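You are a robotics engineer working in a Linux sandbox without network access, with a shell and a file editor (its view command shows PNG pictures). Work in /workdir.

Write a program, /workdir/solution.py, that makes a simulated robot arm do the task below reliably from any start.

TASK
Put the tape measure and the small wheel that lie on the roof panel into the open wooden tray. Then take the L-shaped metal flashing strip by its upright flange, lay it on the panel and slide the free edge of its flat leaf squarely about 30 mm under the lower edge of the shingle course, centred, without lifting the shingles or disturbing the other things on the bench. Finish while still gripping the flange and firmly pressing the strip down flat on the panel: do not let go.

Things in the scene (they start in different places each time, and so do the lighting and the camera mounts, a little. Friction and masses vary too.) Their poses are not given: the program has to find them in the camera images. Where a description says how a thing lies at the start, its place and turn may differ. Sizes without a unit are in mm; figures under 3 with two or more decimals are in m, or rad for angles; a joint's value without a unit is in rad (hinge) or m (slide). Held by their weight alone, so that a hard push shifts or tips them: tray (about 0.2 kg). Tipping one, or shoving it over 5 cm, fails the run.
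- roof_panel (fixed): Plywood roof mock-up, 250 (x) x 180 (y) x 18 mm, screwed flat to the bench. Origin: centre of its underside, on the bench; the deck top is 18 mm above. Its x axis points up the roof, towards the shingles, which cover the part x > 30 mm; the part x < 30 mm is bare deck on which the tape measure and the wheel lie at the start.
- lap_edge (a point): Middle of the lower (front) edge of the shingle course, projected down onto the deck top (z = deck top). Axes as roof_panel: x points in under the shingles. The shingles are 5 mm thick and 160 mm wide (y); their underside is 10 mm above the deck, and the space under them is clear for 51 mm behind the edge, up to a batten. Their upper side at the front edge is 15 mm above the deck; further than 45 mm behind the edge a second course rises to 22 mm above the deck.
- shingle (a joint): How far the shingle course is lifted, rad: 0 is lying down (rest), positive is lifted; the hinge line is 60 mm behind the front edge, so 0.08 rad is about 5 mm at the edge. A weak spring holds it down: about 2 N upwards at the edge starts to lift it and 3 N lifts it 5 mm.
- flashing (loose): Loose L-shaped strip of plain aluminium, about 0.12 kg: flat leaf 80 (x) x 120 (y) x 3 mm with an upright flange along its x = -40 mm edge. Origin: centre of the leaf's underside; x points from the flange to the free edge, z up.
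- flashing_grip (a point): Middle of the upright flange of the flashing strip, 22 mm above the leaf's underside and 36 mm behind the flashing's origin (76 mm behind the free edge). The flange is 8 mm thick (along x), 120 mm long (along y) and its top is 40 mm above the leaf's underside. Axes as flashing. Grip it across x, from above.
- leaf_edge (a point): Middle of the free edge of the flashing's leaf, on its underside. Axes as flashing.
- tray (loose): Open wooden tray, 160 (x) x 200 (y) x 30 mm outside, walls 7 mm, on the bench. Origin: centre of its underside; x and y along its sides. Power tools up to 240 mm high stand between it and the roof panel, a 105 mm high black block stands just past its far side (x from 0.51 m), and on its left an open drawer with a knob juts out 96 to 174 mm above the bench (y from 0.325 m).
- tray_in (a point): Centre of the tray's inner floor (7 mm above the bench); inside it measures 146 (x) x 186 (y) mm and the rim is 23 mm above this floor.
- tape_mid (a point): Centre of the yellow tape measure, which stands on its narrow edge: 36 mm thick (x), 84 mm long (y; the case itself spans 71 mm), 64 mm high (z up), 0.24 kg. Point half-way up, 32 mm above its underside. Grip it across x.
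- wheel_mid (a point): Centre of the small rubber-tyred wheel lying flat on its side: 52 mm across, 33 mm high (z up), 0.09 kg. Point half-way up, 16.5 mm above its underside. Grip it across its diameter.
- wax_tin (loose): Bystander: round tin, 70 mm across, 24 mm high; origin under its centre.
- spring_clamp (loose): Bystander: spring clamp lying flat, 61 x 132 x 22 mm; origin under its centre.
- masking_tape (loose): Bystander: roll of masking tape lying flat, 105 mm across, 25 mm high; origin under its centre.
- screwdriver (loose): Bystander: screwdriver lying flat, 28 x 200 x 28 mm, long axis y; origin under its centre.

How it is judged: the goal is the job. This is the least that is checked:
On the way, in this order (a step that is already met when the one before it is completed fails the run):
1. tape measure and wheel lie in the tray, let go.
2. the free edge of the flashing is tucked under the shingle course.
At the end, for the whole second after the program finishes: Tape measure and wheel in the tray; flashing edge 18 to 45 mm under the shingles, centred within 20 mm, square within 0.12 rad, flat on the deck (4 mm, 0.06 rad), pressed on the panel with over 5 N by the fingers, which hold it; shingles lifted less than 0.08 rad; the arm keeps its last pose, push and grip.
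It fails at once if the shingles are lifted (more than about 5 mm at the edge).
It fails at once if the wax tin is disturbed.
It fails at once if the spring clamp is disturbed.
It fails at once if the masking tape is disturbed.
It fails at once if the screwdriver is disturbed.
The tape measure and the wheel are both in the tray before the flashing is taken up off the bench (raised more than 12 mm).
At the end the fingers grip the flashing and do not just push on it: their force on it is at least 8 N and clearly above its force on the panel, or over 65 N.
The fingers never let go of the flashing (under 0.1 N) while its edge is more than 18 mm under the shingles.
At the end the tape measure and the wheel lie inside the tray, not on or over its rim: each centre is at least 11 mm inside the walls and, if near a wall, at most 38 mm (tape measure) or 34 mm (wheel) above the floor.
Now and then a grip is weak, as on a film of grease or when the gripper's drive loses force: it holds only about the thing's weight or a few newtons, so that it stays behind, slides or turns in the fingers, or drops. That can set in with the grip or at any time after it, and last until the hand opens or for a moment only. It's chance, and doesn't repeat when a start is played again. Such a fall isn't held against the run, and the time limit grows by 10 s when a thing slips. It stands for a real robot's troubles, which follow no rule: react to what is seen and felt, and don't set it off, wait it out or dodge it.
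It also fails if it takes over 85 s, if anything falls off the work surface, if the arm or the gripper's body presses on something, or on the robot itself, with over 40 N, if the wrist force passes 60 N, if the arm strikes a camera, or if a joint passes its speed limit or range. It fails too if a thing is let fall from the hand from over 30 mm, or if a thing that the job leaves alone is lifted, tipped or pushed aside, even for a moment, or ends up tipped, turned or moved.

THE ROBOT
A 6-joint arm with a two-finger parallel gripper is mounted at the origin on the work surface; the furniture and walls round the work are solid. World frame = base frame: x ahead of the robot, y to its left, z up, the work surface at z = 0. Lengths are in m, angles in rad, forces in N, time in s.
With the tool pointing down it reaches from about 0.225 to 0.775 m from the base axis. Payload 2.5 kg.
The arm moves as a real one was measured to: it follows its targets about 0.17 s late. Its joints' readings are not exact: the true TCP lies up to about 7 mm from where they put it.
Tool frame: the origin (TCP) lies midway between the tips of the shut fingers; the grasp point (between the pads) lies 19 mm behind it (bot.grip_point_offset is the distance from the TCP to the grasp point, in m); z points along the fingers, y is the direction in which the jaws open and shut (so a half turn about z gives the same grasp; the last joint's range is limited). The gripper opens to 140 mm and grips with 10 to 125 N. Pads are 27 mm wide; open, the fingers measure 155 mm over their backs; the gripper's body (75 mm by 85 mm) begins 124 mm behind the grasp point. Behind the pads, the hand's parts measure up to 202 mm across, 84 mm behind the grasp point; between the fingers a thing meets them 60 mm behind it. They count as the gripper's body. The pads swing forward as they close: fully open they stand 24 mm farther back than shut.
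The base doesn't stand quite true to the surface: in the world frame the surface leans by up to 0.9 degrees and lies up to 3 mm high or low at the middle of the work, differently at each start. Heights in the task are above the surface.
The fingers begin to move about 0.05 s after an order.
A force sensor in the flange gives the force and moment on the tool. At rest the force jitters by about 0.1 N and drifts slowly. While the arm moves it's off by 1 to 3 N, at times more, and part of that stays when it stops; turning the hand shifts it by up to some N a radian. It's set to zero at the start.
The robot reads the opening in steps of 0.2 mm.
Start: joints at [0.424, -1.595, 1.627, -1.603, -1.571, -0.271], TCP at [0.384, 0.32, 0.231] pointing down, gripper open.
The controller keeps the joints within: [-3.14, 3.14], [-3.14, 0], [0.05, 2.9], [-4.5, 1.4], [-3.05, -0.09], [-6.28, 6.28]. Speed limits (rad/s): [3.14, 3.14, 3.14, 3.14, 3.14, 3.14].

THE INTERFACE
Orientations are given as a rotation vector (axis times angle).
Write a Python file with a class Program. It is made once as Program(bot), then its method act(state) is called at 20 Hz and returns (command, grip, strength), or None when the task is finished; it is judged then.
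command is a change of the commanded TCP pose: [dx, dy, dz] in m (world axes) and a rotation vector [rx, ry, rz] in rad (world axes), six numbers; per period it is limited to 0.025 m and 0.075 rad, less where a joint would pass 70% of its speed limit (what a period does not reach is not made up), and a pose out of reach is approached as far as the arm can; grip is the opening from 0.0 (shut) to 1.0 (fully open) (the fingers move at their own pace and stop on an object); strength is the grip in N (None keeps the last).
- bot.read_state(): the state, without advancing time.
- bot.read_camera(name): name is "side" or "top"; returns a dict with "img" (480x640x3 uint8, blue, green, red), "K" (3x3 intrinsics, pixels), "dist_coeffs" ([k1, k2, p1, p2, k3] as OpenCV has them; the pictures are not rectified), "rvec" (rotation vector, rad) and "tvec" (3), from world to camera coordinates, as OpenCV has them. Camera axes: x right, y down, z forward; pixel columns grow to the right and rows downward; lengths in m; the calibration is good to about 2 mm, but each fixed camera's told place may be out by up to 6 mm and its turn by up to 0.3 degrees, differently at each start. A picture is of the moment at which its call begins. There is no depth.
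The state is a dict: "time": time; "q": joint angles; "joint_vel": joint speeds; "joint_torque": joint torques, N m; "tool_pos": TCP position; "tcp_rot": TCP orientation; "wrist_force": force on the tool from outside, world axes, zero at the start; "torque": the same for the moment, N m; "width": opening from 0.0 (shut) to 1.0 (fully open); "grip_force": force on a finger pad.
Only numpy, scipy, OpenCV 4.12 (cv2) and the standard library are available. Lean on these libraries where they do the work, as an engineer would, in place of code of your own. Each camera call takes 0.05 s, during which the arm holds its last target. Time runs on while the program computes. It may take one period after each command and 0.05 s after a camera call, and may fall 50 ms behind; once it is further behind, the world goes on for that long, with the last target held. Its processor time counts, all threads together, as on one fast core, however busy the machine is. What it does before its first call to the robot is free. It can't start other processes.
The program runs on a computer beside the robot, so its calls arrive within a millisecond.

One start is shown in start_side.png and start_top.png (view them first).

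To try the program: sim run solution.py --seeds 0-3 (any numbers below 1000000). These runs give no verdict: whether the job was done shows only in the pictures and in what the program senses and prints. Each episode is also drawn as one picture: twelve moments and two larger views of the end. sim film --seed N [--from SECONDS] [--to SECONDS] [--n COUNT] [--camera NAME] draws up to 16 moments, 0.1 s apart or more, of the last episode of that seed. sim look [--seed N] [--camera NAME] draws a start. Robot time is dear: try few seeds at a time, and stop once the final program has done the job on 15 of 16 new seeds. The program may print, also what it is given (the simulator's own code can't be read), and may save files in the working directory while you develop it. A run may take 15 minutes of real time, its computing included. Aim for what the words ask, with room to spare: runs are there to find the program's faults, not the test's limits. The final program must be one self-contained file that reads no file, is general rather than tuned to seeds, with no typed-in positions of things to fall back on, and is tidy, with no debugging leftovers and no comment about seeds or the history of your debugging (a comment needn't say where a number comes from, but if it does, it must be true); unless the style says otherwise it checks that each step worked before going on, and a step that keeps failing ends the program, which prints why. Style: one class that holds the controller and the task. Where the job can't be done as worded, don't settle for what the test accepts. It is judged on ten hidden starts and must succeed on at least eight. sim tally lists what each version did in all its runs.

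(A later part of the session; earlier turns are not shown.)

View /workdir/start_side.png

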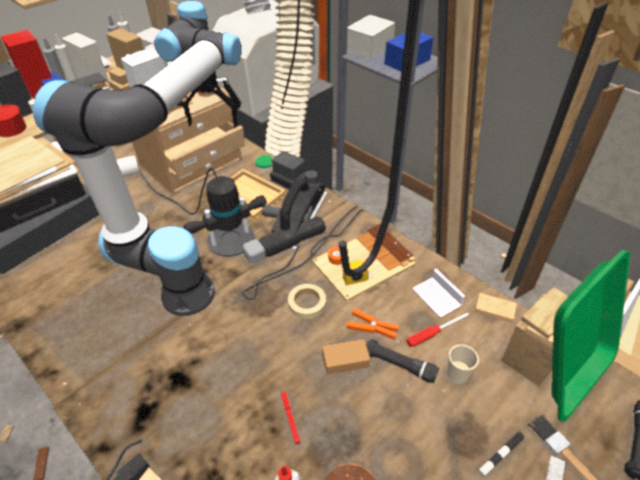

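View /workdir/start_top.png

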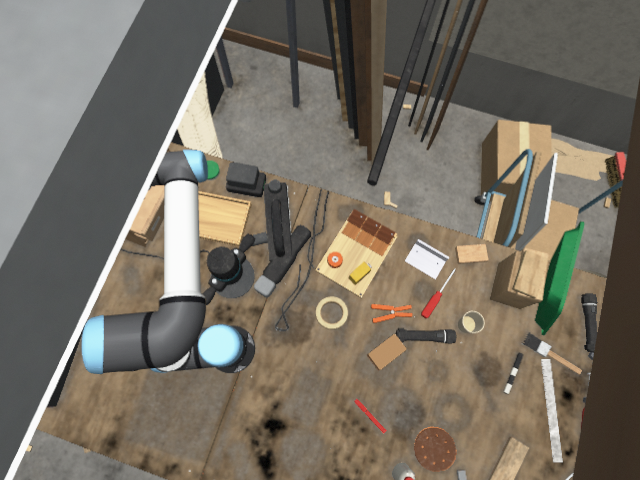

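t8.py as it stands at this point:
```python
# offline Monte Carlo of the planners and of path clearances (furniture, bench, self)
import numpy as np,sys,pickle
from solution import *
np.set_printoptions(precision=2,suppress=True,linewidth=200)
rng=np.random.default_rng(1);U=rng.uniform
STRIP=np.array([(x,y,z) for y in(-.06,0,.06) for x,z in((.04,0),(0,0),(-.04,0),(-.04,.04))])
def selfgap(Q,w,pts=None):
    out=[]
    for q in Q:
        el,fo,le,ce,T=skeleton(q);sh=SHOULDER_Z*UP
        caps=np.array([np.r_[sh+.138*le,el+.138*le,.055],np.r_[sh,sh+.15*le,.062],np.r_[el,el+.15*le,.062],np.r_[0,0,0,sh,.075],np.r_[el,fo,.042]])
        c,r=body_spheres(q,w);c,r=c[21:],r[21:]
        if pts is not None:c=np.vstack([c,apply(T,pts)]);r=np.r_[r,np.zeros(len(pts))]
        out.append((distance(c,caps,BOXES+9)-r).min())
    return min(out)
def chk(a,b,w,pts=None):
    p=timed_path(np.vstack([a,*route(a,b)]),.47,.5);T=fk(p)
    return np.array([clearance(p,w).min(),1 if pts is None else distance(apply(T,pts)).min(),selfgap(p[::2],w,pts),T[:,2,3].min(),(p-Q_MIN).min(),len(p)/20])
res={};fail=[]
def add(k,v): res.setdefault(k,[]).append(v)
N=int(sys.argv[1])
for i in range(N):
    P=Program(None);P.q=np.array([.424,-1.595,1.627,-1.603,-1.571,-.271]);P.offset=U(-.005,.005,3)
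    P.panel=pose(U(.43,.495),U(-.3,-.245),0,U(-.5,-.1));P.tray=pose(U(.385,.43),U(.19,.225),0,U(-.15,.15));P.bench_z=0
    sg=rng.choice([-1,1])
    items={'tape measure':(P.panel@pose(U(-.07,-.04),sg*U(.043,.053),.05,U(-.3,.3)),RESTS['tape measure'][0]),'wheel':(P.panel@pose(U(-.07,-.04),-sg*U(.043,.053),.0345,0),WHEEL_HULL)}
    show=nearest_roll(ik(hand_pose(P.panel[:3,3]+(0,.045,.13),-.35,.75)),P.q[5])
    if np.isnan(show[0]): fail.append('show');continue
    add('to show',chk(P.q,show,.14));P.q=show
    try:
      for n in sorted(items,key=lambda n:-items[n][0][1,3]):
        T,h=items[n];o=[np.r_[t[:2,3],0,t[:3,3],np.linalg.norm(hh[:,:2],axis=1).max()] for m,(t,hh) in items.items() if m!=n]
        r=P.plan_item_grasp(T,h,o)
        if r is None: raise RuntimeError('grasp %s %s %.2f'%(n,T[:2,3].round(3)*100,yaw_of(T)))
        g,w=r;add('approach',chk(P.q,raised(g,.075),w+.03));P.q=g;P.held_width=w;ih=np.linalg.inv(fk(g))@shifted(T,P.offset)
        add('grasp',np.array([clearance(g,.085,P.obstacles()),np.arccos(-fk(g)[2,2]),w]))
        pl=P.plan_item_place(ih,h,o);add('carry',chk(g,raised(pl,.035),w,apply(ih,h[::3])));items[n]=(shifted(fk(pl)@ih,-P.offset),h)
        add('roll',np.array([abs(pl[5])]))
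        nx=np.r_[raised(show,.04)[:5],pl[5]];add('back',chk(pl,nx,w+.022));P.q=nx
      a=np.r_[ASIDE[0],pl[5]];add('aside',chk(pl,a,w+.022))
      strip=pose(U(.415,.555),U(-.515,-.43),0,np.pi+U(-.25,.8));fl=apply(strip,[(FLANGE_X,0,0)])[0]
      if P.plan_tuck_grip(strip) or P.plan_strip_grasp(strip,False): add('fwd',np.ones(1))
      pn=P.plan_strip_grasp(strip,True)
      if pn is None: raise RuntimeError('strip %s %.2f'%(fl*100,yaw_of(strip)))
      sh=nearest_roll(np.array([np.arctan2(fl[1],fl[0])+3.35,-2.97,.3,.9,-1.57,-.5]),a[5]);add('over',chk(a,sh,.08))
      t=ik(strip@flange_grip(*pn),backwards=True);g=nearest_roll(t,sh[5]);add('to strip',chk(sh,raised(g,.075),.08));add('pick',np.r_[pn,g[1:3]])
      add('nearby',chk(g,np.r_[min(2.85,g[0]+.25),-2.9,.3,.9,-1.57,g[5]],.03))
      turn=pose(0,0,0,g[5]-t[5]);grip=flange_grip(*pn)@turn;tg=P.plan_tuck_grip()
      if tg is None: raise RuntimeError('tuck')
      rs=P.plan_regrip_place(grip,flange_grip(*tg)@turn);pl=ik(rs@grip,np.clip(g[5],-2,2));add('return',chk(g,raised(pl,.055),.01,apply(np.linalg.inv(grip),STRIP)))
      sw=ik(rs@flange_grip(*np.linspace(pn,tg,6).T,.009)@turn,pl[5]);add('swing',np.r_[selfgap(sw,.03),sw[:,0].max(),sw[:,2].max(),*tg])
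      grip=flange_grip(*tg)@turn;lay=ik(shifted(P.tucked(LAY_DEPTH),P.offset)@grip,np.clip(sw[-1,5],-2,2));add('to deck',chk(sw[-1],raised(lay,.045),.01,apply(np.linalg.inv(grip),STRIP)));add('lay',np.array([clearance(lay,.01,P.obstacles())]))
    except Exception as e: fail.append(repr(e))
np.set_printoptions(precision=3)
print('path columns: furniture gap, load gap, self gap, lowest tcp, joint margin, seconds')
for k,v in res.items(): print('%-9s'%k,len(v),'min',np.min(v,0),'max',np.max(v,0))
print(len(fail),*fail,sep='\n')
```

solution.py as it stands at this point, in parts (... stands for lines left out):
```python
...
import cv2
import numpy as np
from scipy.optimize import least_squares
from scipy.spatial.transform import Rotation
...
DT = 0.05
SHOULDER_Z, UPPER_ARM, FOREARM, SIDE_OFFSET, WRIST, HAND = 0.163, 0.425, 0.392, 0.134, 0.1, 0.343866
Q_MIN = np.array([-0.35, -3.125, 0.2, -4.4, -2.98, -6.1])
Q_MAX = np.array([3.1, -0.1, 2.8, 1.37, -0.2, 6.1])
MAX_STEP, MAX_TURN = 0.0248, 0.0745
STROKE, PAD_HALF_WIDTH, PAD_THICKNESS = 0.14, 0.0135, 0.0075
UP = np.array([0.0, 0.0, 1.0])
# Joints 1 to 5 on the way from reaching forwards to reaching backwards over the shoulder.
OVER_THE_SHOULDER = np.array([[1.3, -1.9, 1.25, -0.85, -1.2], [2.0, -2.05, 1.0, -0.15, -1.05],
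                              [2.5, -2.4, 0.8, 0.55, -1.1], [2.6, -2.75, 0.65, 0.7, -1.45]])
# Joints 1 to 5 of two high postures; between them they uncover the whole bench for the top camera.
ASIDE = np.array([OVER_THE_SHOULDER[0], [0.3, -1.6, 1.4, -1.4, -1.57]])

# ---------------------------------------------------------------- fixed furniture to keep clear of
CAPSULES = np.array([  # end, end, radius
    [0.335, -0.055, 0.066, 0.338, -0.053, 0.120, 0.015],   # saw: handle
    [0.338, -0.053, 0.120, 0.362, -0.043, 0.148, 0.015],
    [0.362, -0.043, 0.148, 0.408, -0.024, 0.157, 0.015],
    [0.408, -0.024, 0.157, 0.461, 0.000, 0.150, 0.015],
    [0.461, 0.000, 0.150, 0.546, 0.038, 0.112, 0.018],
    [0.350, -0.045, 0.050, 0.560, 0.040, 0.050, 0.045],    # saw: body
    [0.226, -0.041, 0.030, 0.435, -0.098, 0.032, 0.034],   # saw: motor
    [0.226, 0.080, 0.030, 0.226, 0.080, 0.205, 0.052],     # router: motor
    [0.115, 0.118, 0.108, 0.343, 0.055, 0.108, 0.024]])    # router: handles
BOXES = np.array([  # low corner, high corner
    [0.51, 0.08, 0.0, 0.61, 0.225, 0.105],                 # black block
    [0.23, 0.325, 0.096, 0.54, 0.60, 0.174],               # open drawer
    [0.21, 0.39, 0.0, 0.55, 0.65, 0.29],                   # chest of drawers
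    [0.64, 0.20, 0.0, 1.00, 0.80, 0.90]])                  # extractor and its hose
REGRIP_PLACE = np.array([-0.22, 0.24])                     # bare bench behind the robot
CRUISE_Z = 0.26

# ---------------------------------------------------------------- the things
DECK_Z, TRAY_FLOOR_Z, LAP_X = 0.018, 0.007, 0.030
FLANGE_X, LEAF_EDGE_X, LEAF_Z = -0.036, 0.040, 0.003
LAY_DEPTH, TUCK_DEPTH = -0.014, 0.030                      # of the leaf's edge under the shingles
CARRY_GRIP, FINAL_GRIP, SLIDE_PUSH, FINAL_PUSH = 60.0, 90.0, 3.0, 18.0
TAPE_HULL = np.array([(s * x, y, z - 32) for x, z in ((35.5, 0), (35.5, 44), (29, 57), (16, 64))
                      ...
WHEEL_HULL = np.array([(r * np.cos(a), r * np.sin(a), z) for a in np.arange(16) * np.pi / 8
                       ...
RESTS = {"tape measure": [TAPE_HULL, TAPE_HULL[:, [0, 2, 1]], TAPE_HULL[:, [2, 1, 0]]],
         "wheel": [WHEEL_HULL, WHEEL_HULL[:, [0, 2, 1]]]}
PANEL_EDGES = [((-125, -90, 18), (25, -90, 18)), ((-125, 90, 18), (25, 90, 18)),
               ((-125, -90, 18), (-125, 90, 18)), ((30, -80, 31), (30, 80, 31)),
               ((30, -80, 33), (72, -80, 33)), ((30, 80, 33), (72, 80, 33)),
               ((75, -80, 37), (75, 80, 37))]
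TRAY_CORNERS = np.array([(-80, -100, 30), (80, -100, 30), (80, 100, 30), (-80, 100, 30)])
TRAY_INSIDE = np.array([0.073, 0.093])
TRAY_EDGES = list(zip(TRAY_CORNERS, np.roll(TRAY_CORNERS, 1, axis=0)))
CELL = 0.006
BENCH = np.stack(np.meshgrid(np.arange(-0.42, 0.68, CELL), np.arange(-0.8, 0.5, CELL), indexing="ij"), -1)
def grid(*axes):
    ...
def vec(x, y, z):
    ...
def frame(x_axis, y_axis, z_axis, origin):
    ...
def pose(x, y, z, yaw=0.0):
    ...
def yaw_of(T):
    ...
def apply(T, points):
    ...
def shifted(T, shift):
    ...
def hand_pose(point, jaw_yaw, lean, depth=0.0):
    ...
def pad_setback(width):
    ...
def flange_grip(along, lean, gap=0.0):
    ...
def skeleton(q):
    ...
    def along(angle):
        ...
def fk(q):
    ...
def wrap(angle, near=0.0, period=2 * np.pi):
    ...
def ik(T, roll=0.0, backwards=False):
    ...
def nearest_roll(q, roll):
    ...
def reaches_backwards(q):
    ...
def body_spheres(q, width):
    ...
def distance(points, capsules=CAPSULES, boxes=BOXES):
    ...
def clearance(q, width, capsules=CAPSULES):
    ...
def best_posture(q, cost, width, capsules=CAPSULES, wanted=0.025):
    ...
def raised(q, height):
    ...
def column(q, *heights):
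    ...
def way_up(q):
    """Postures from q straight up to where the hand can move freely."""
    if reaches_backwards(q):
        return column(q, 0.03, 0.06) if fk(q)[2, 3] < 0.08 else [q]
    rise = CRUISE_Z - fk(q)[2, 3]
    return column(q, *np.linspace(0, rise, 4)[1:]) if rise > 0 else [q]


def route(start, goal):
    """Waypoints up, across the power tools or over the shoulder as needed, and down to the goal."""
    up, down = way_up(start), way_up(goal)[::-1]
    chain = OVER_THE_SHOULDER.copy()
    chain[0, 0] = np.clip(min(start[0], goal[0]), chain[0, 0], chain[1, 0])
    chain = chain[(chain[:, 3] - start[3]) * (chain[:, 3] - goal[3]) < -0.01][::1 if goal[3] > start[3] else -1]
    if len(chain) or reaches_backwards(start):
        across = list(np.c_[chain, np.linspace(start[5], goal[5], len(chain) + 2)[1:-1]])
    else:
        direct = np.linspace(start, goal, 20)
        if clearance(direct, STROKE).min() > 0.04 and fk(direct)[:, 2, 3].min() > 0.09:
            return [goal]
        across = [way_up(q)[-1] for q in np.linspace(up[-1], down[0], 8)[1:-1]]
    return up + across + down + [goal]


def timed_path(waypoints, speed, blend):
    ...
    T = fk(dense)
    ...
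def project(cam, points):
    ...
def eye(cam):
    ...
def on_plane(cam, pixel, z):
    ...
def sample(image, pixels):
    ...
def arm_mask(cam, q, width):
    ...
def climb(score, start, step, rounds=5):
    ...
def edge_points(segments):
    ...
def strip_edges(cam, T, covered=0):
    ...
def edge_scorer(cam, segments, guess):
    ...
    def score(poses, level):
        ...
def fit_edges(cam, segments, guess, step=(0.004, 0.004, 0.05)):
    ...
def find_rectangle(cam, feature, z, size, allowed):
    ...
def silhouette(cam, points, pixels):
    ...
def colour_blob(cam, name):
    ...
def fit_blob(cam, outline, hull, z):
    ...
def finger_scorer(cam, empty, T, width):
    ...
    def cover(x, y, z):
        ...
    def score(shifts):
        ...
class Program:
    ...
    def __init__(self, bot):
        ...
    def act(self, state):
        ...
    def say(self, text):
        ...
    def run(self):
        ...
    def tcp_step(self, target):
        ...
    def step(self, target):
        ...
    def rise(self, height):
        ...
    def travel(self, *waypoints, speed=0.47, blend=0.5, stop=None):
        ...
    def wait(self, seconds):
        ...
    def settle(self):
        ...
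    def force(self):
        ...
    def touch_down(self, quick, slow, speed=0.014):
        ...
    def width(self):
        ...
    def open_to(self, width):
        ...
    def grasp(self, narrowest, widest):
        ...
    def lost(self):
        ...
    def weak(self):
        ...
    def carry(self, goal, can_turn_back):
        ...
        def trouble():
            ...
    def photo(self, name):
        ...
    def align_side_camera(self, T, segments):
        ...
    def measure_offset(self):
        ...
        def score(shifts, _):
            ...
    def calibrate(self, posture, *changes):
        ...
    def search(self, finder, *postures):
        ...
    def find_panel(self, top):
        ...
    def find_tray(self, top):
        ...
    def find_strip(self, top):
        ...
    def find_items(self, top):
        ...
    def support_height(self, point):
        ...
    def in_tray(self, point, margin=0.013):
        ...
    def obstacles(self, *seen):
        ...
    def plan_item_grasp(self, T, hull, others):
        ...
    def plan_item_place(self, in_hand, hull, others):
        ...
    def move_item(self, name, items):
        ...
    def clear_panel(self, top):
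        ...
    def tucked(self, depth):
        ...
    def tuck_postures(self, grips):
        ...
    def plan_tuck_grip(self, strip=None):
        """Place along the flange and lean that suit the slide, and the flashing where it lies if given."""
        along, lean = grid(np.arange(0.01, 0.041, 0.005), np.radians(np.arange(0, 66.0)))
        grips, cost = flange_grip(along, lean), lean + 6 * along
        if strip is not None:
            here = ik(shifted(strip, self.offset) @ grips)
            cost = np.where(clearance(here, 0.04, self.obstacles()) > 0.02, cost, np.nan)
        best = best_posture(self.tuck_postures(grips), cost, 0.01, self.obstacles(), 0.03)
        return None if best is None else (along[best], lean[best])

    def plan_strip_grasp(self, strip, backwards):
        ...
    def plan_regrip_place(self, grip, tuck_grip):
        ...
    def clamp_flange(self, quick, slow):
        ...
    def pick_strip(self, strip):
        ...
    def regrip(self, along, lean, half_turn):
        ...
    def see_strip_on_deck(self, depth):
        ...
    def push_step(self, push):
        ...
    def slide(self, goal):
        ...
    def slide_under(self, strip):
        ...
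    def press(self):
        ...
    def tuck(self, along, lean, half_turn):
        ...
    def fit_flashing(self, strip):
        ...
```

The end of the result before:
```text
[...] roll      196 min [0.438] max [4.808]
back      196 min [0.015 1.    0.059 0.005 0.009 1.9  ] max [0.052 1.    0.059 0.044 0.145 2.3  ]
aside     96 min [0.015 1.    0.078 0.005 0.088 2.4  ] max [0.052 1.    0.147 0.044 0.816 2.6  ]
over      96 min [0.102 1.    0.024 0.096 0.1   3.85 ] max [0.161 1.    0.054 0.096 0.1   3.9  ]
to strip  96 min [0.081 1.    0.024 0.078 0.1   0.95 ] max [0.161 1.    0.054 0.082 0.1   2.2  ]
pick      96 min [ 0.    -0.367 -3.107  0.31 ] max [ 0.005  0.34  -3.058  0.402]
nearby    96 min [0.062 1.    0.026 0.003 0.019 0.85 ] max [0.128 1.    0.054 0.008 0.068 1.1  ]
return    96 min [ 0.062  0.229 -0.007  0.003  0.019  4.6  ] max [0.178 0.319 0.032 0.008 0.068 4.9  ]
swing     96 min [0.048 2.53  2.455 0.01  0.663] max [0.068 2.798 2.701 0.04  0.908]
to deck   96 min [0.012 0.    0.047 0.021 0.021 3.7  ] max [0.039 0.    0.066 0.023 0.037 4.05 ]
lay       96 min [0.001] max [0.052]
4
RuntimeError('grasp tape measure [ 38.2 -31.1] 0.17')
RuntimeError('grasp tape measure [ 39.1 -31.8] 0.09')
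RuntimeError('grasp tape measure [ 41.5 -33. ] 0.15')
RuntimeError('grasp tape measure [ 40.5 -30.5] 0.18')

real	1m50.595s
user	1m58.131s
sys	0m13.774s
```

```bash
cd /workdir; python3 - <<'E'
s=open('solution.py').read()
s=s.replace('''    rise = CRUISE_Z - fk(q)[2, 3]
''','''    _, y, z = fk(q)[:3, 3]
    rise = np.interp(y, (0.2, 0.28), CRUISE_Z) - z
''').replace("CRUISE_Z = 0.26\n","CRUISE_Z = (0.26, 0.35)                                    # over the power tools, past the chest\n")
s=s.replace("np.linspace(up[-1], down[0], 8)[1:-1]","np.linspace(up[-1], down[0], 10)[1:-1]")
s=s.replace('''[[1.3, -1.9, 1.25, -0.85, -1.2], [2.0, -2.05, 1.0, -0.15, -1.05],
                              [2.5, -2.4, 0.8, 0.55, -1.1], [2.6, -2.75, 0.65, 0.7, -1.45]]''','''[[1.3, -1.9, 1.25, -0.85, -1.1], [2.0, -2.05, 0.95, -0.15, -0.95],
                              [2.5, -2.42, 0.72, 0.6, -1.0], [2.6, -2.8, 0.45, 0.92, -1.4]]''')
s=s.replace("np.arange(0.01, 0.041, 0.005)","np.arange(0.01, 0.046, 0.005)")
open('solution.py','w').write(s)
t=open('t8.py').read()
t=t.replace("U(-.3,.3)),RESTS","U(-.35,.15)),RESTS").replace("default_rng(1)","default_rng(int(sys.argv[2]))")
t=t.replace("def add(k,v): res.setdefault(k,[]).append(v)","def add(k,v):\n    res.setdefault(k,[]).append(v)\n    if k in('lay','grasp','carry') and v[0]<.014: print(k,v.round(3).tolist(),P.panel[:2,3].round(3).tolist(),round(yaw_of(P.panel),2),n,T[:2,3].round(3).tolist(),round(yaw_of(T),2),tg if k=='lay' else '')")
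open('t8.py','w').write(t)
E
export OMP_NUM_THREADS=1 OPENBLAS_NUM_THREADS=1; for k in 1 2 3; do python3 t8.py 50 $k > mc$k.txt & done; wait; cat mc1.txt mc2.txt mc3.txt
```

```text
lay [0.007] [0.44, -0.273] -0.14 tape measure [0.391, -0.318] -0.05 (np.float64(0.034999999999999996), np.float64(0.7853981633974483))
lay [0.012] [0.447, -0.284] -0.17 tape measure [0.395, -0.321] -0.21 (np.float64(0.045), np.float64(0.7853981633974483))
lay [0.01] [0.453, -0.27] -0.13 tape measure [0.386, -0.314] -0.35 (np.float64(0.034999999999999996), np.float64(0.767944870877505))
grasp [0.006, 1.292, 0.051] [0.435, -0.296] -0.46 wheel [0.361, -0.317] -0.46 
carry [0.004, 0.06, 0.029, 0.036, 0.003, 2.4] [0.435, -0.296] -0.46 wheel [0.361, -0.317] -0.46 
lay [0.004] [0.435, -0.249] -0.12 wheel [0.369, -0.285] -0.12 (np.float64(0.039999999999999994), np.float64(0.6806784082777885))
path columns: furniture gap, load gap, self gap, lowest tcp, joint margin, seconds
to show   50 min [-0.004  1.     0.059  0.13   0.027  2.2  ] max [-0.004  1.     0.059  0.13   0.142  2.3  ]
approach  99 min [0.045 1.    0.027 0.101 0.    0.55 ] max [0.107 1.    0.059 0.134 0.026 2.6  ]
grasp     99 min [0.006 0.489 0.051] max [0.057 1.326 0.079]
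carry     99 min [0.004 0.018 0.027 0.026 0.    2.3  ] max [0.046 0.073 0.081 0.059 0.026 3.85 ]
roll      99 min [0.49] max [4.621]
back      99 min [0.014 1.    0.059 0.005 0.027 1.9  ] max [0.041 1.    0.059 0.044 0.142 2.55 ]
aside     49 min [0.014 1.    0.078 0.005 0.039 2.5  ] max [0.041 1.    0.153 0.044 0.809 2.7  ]
over      49 min [0.105 1.    0.042 0.096 0.1   3.9  ] max [0.168 1.    0.054 0.096 0.1   4.05 ]
to strip  49 min [0.093 1.    0.037 0.078 0.099 1.05 ] max [0.168 1.    0.054 0.082 0.1   2.2  ]
pick      49 min [ 0.    -0.297 -3.105  0.299] max [ 0.005  0.305 -3.06   0.404]
nearby    49 min [0.074 1.    0.038 0.003 0.02  0.85 ] max [0.112 1.    0.054 0.007 0.065 1.05 ]
return    49 min [0.074 0.23  0.038 0.003 0.02  4.85 ] max [0.158 0.323 0.075 0.007 0.065 5.   ]
swing     49 min [0.048 2.53  2.456 0.01  0.646] max [0.068 2.788 2.642 0.045 0.908]
to deck   49 min [0.03  0.031 0.047 0.02  0.022 3.85 ] max [0.067 0.045 0.067 0.023 0.036 4.15 ]
lay       49 min [0.004] max [0.053]
1
RuntimeError('grasp tape measure [ 38.2 -31.1] 0.03')
lay [0.012] [0.436, -0.267] -0.21 tape measure [0.375, -0.3] -0.34 (np.float64(0.045), np.float64(0.7155849933176751))
lay [0.011] [0.441, -0.249] -0.16 tape measure [0.373, -0.285] -0.38 (np.float64(0.03), np.float64(0.6981317007977318))
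path columns: furniture gap, load gap, self gap, lowest tcp, joint margin, seconds
to show   50 min [-0.004  1.     0.059  0.13   0.04   2.2  ] max [-0.004  1.     0.059  0.13   0.138  2.3  ]
approach  100 min [0.037 1.    0.029 0.102 0.    0.55 ] max [0.102 1.    0.059 0.133 0.025 2.7  ]
grasp     100 min [0.02  0.524 0.051] max [0.058 1.274 0.078]
carry     100 min [0.016 0.029 0.029 0.027 0.    2.3  ] max [0.052 0.074 0.078 0.058 0.025 3.85 ]
roll      100 min [0.432] max [4.449]
back      100 min [0.014 1.    0.059 0.007 0.04  1.9  ] max [0.047 1.    0.059 0.046 0.138 2.5  ]
aside     50 min [0.018 1.    0.069 0.007 0.06  2.5  ] max [0.043 1.    0.153 0.046 0.829 2.7  ]
over      50 min [0.108 1.    0.042 0.096 0.1   3.95 ] max [0.167 1.    0.048 0.096 0.1   4.05 ]
to strip  50 min [0.081 1.    0.044 0.077 0.1   1.   ] max [0.167 1.    0.054 0.081 0.1   2.2  ]
pick      50 min [ 0.    -0.384 -3.105  0.314] max [ 0.     0.253 -3.059  0.403]
nearby    50 min [0.063 1.    0.046 0.003 0.02  0.9  ] max [0.117 1.    0.054 0.008 0.066 1.05 ]
return    50 min [0.063 0.234 0.046 0.003 0.02  4.85 ] max [0.165 0.316 0.074 0.008 0.066 5.05 ]
swing     50 min [0.047 2.526 2.449 0.01  0.611] max [0.074 2.757 2.694 0.045 0.925]
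to deck   50 min [0.04  0.032 0.046 0.02  0.022 3.9  ] max [0.069 0.043 0.071 0.023 0.037 4.15 ]
lay       50 min [0.011] max [0.053]
0
lay [0.008] [0.435, -0.252] -0.15 tape measure [0.371, -0.289] -0.31 (np.float64(0.045), np.float64(0.6806784082777885))
lay [0.014] [0.443, -0.252] -0.18 wheel [0.382, -0.292] -0.18 (np.float64(0.019999999999999997), np.float64(0.7330382858376184))
grasp [0.012, 1.326, 0.052] [0.434, -0.287] -0.21 wheel [0.365, -0.325] -0.21 
carry [0.011, 0.07, 0.027, 0.039, 0.0, 3.55] [0.434, -0.287] -0.21 wheel [0.365, -0.325] -0.21 
lay [0.012] [0.434, -0.287] -0.21 wheel [0.365, -0.325] -0.21 (np.float64(0.045), np.float64(0.8028514559173916))
lay [0.008] [0.442, -0.285] -0.15 tape measure [0.38, -0.329] -0.41 (np.float64(0.045), np.float64(0.8028514559173916))
lay [0.009] [0.437, -0.297] -0.22 tape measure [0.382, -0.335] -0.31 (np.float64(0.045), np.float64(0.8377580409572782))
path columns: furniture gap, load gap, self gap, lowest tcp, joint margin, seconds
to show   50 min [-0.004  1.     0.059  0.13   0.027  2.2  ] max [-0.004  1.     0.059  0.13   0.141  2.3  ]
approach  99 min [0.037 1.    0.026 0.101 0.    0.55 ] max [0.114 1.    0.059 0.134 0.026 2.25 ]
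grasp     99 min [0.012 0.506 0.051] max [0.055 1.326 0.078]
carry     99 min [0.011 0.016 0.026 0.027 0.    2.3  ] max [0.052 0.074 0.079 0.059 0.026 3.75 ]
roll      99 min [0.421] max [4.607]
back      99 min [0.017 1.    0.059 0.009 0.019 1.95 ] max [0.044 1.    0.059 0.043 0.141 2.5  ]
aside     49 min [0.018 1.    0.078 0.009 0.019 2.5  ] max [0.044 1.    0.153 0.043 0.805 2.7  ]
over      49 min [0.102 1.    0.042 0.096 0.1   3.95 ] max [0.162 1.    0.054 0.096 0.1   4.05 ]
to strip  49 min [0.078 1.    0.039 0.076 0.1   1.1  ] max [0.162 1.    0.054 0.082 0.1   2.15 ]
pick      49 min [ 0.    -0.445 -3.105  0.302] max [ 0.005  0.288 -3.057  0.404]
nearby    49 min [0.061 1.    0.041 0.003 0.021 0.85 ] max [0.106 1.    0.054 0.009 0.069 1.1  ]
return    49 min [0.061 0.231 0.041 0.003 0.021 4.85 ] max [0.151 0.321 0.076 0.009 0.069 5.05 ]
swing     49 min [0.048 2.531 2.457 0.01  0.646] max [0.069 2.805 2.694 0.045 0.925]
to deck   49 min [0.035 0.03  0.047 0.02  0.022 3.9  ] max [0.066 0.045 0.068 0.023 0.036 4.2  ]
lay       49 min [0.008] max [0.053]
1
RuntimeError('grasp tape measure [ 38.2 -31.8] -0.03')
```

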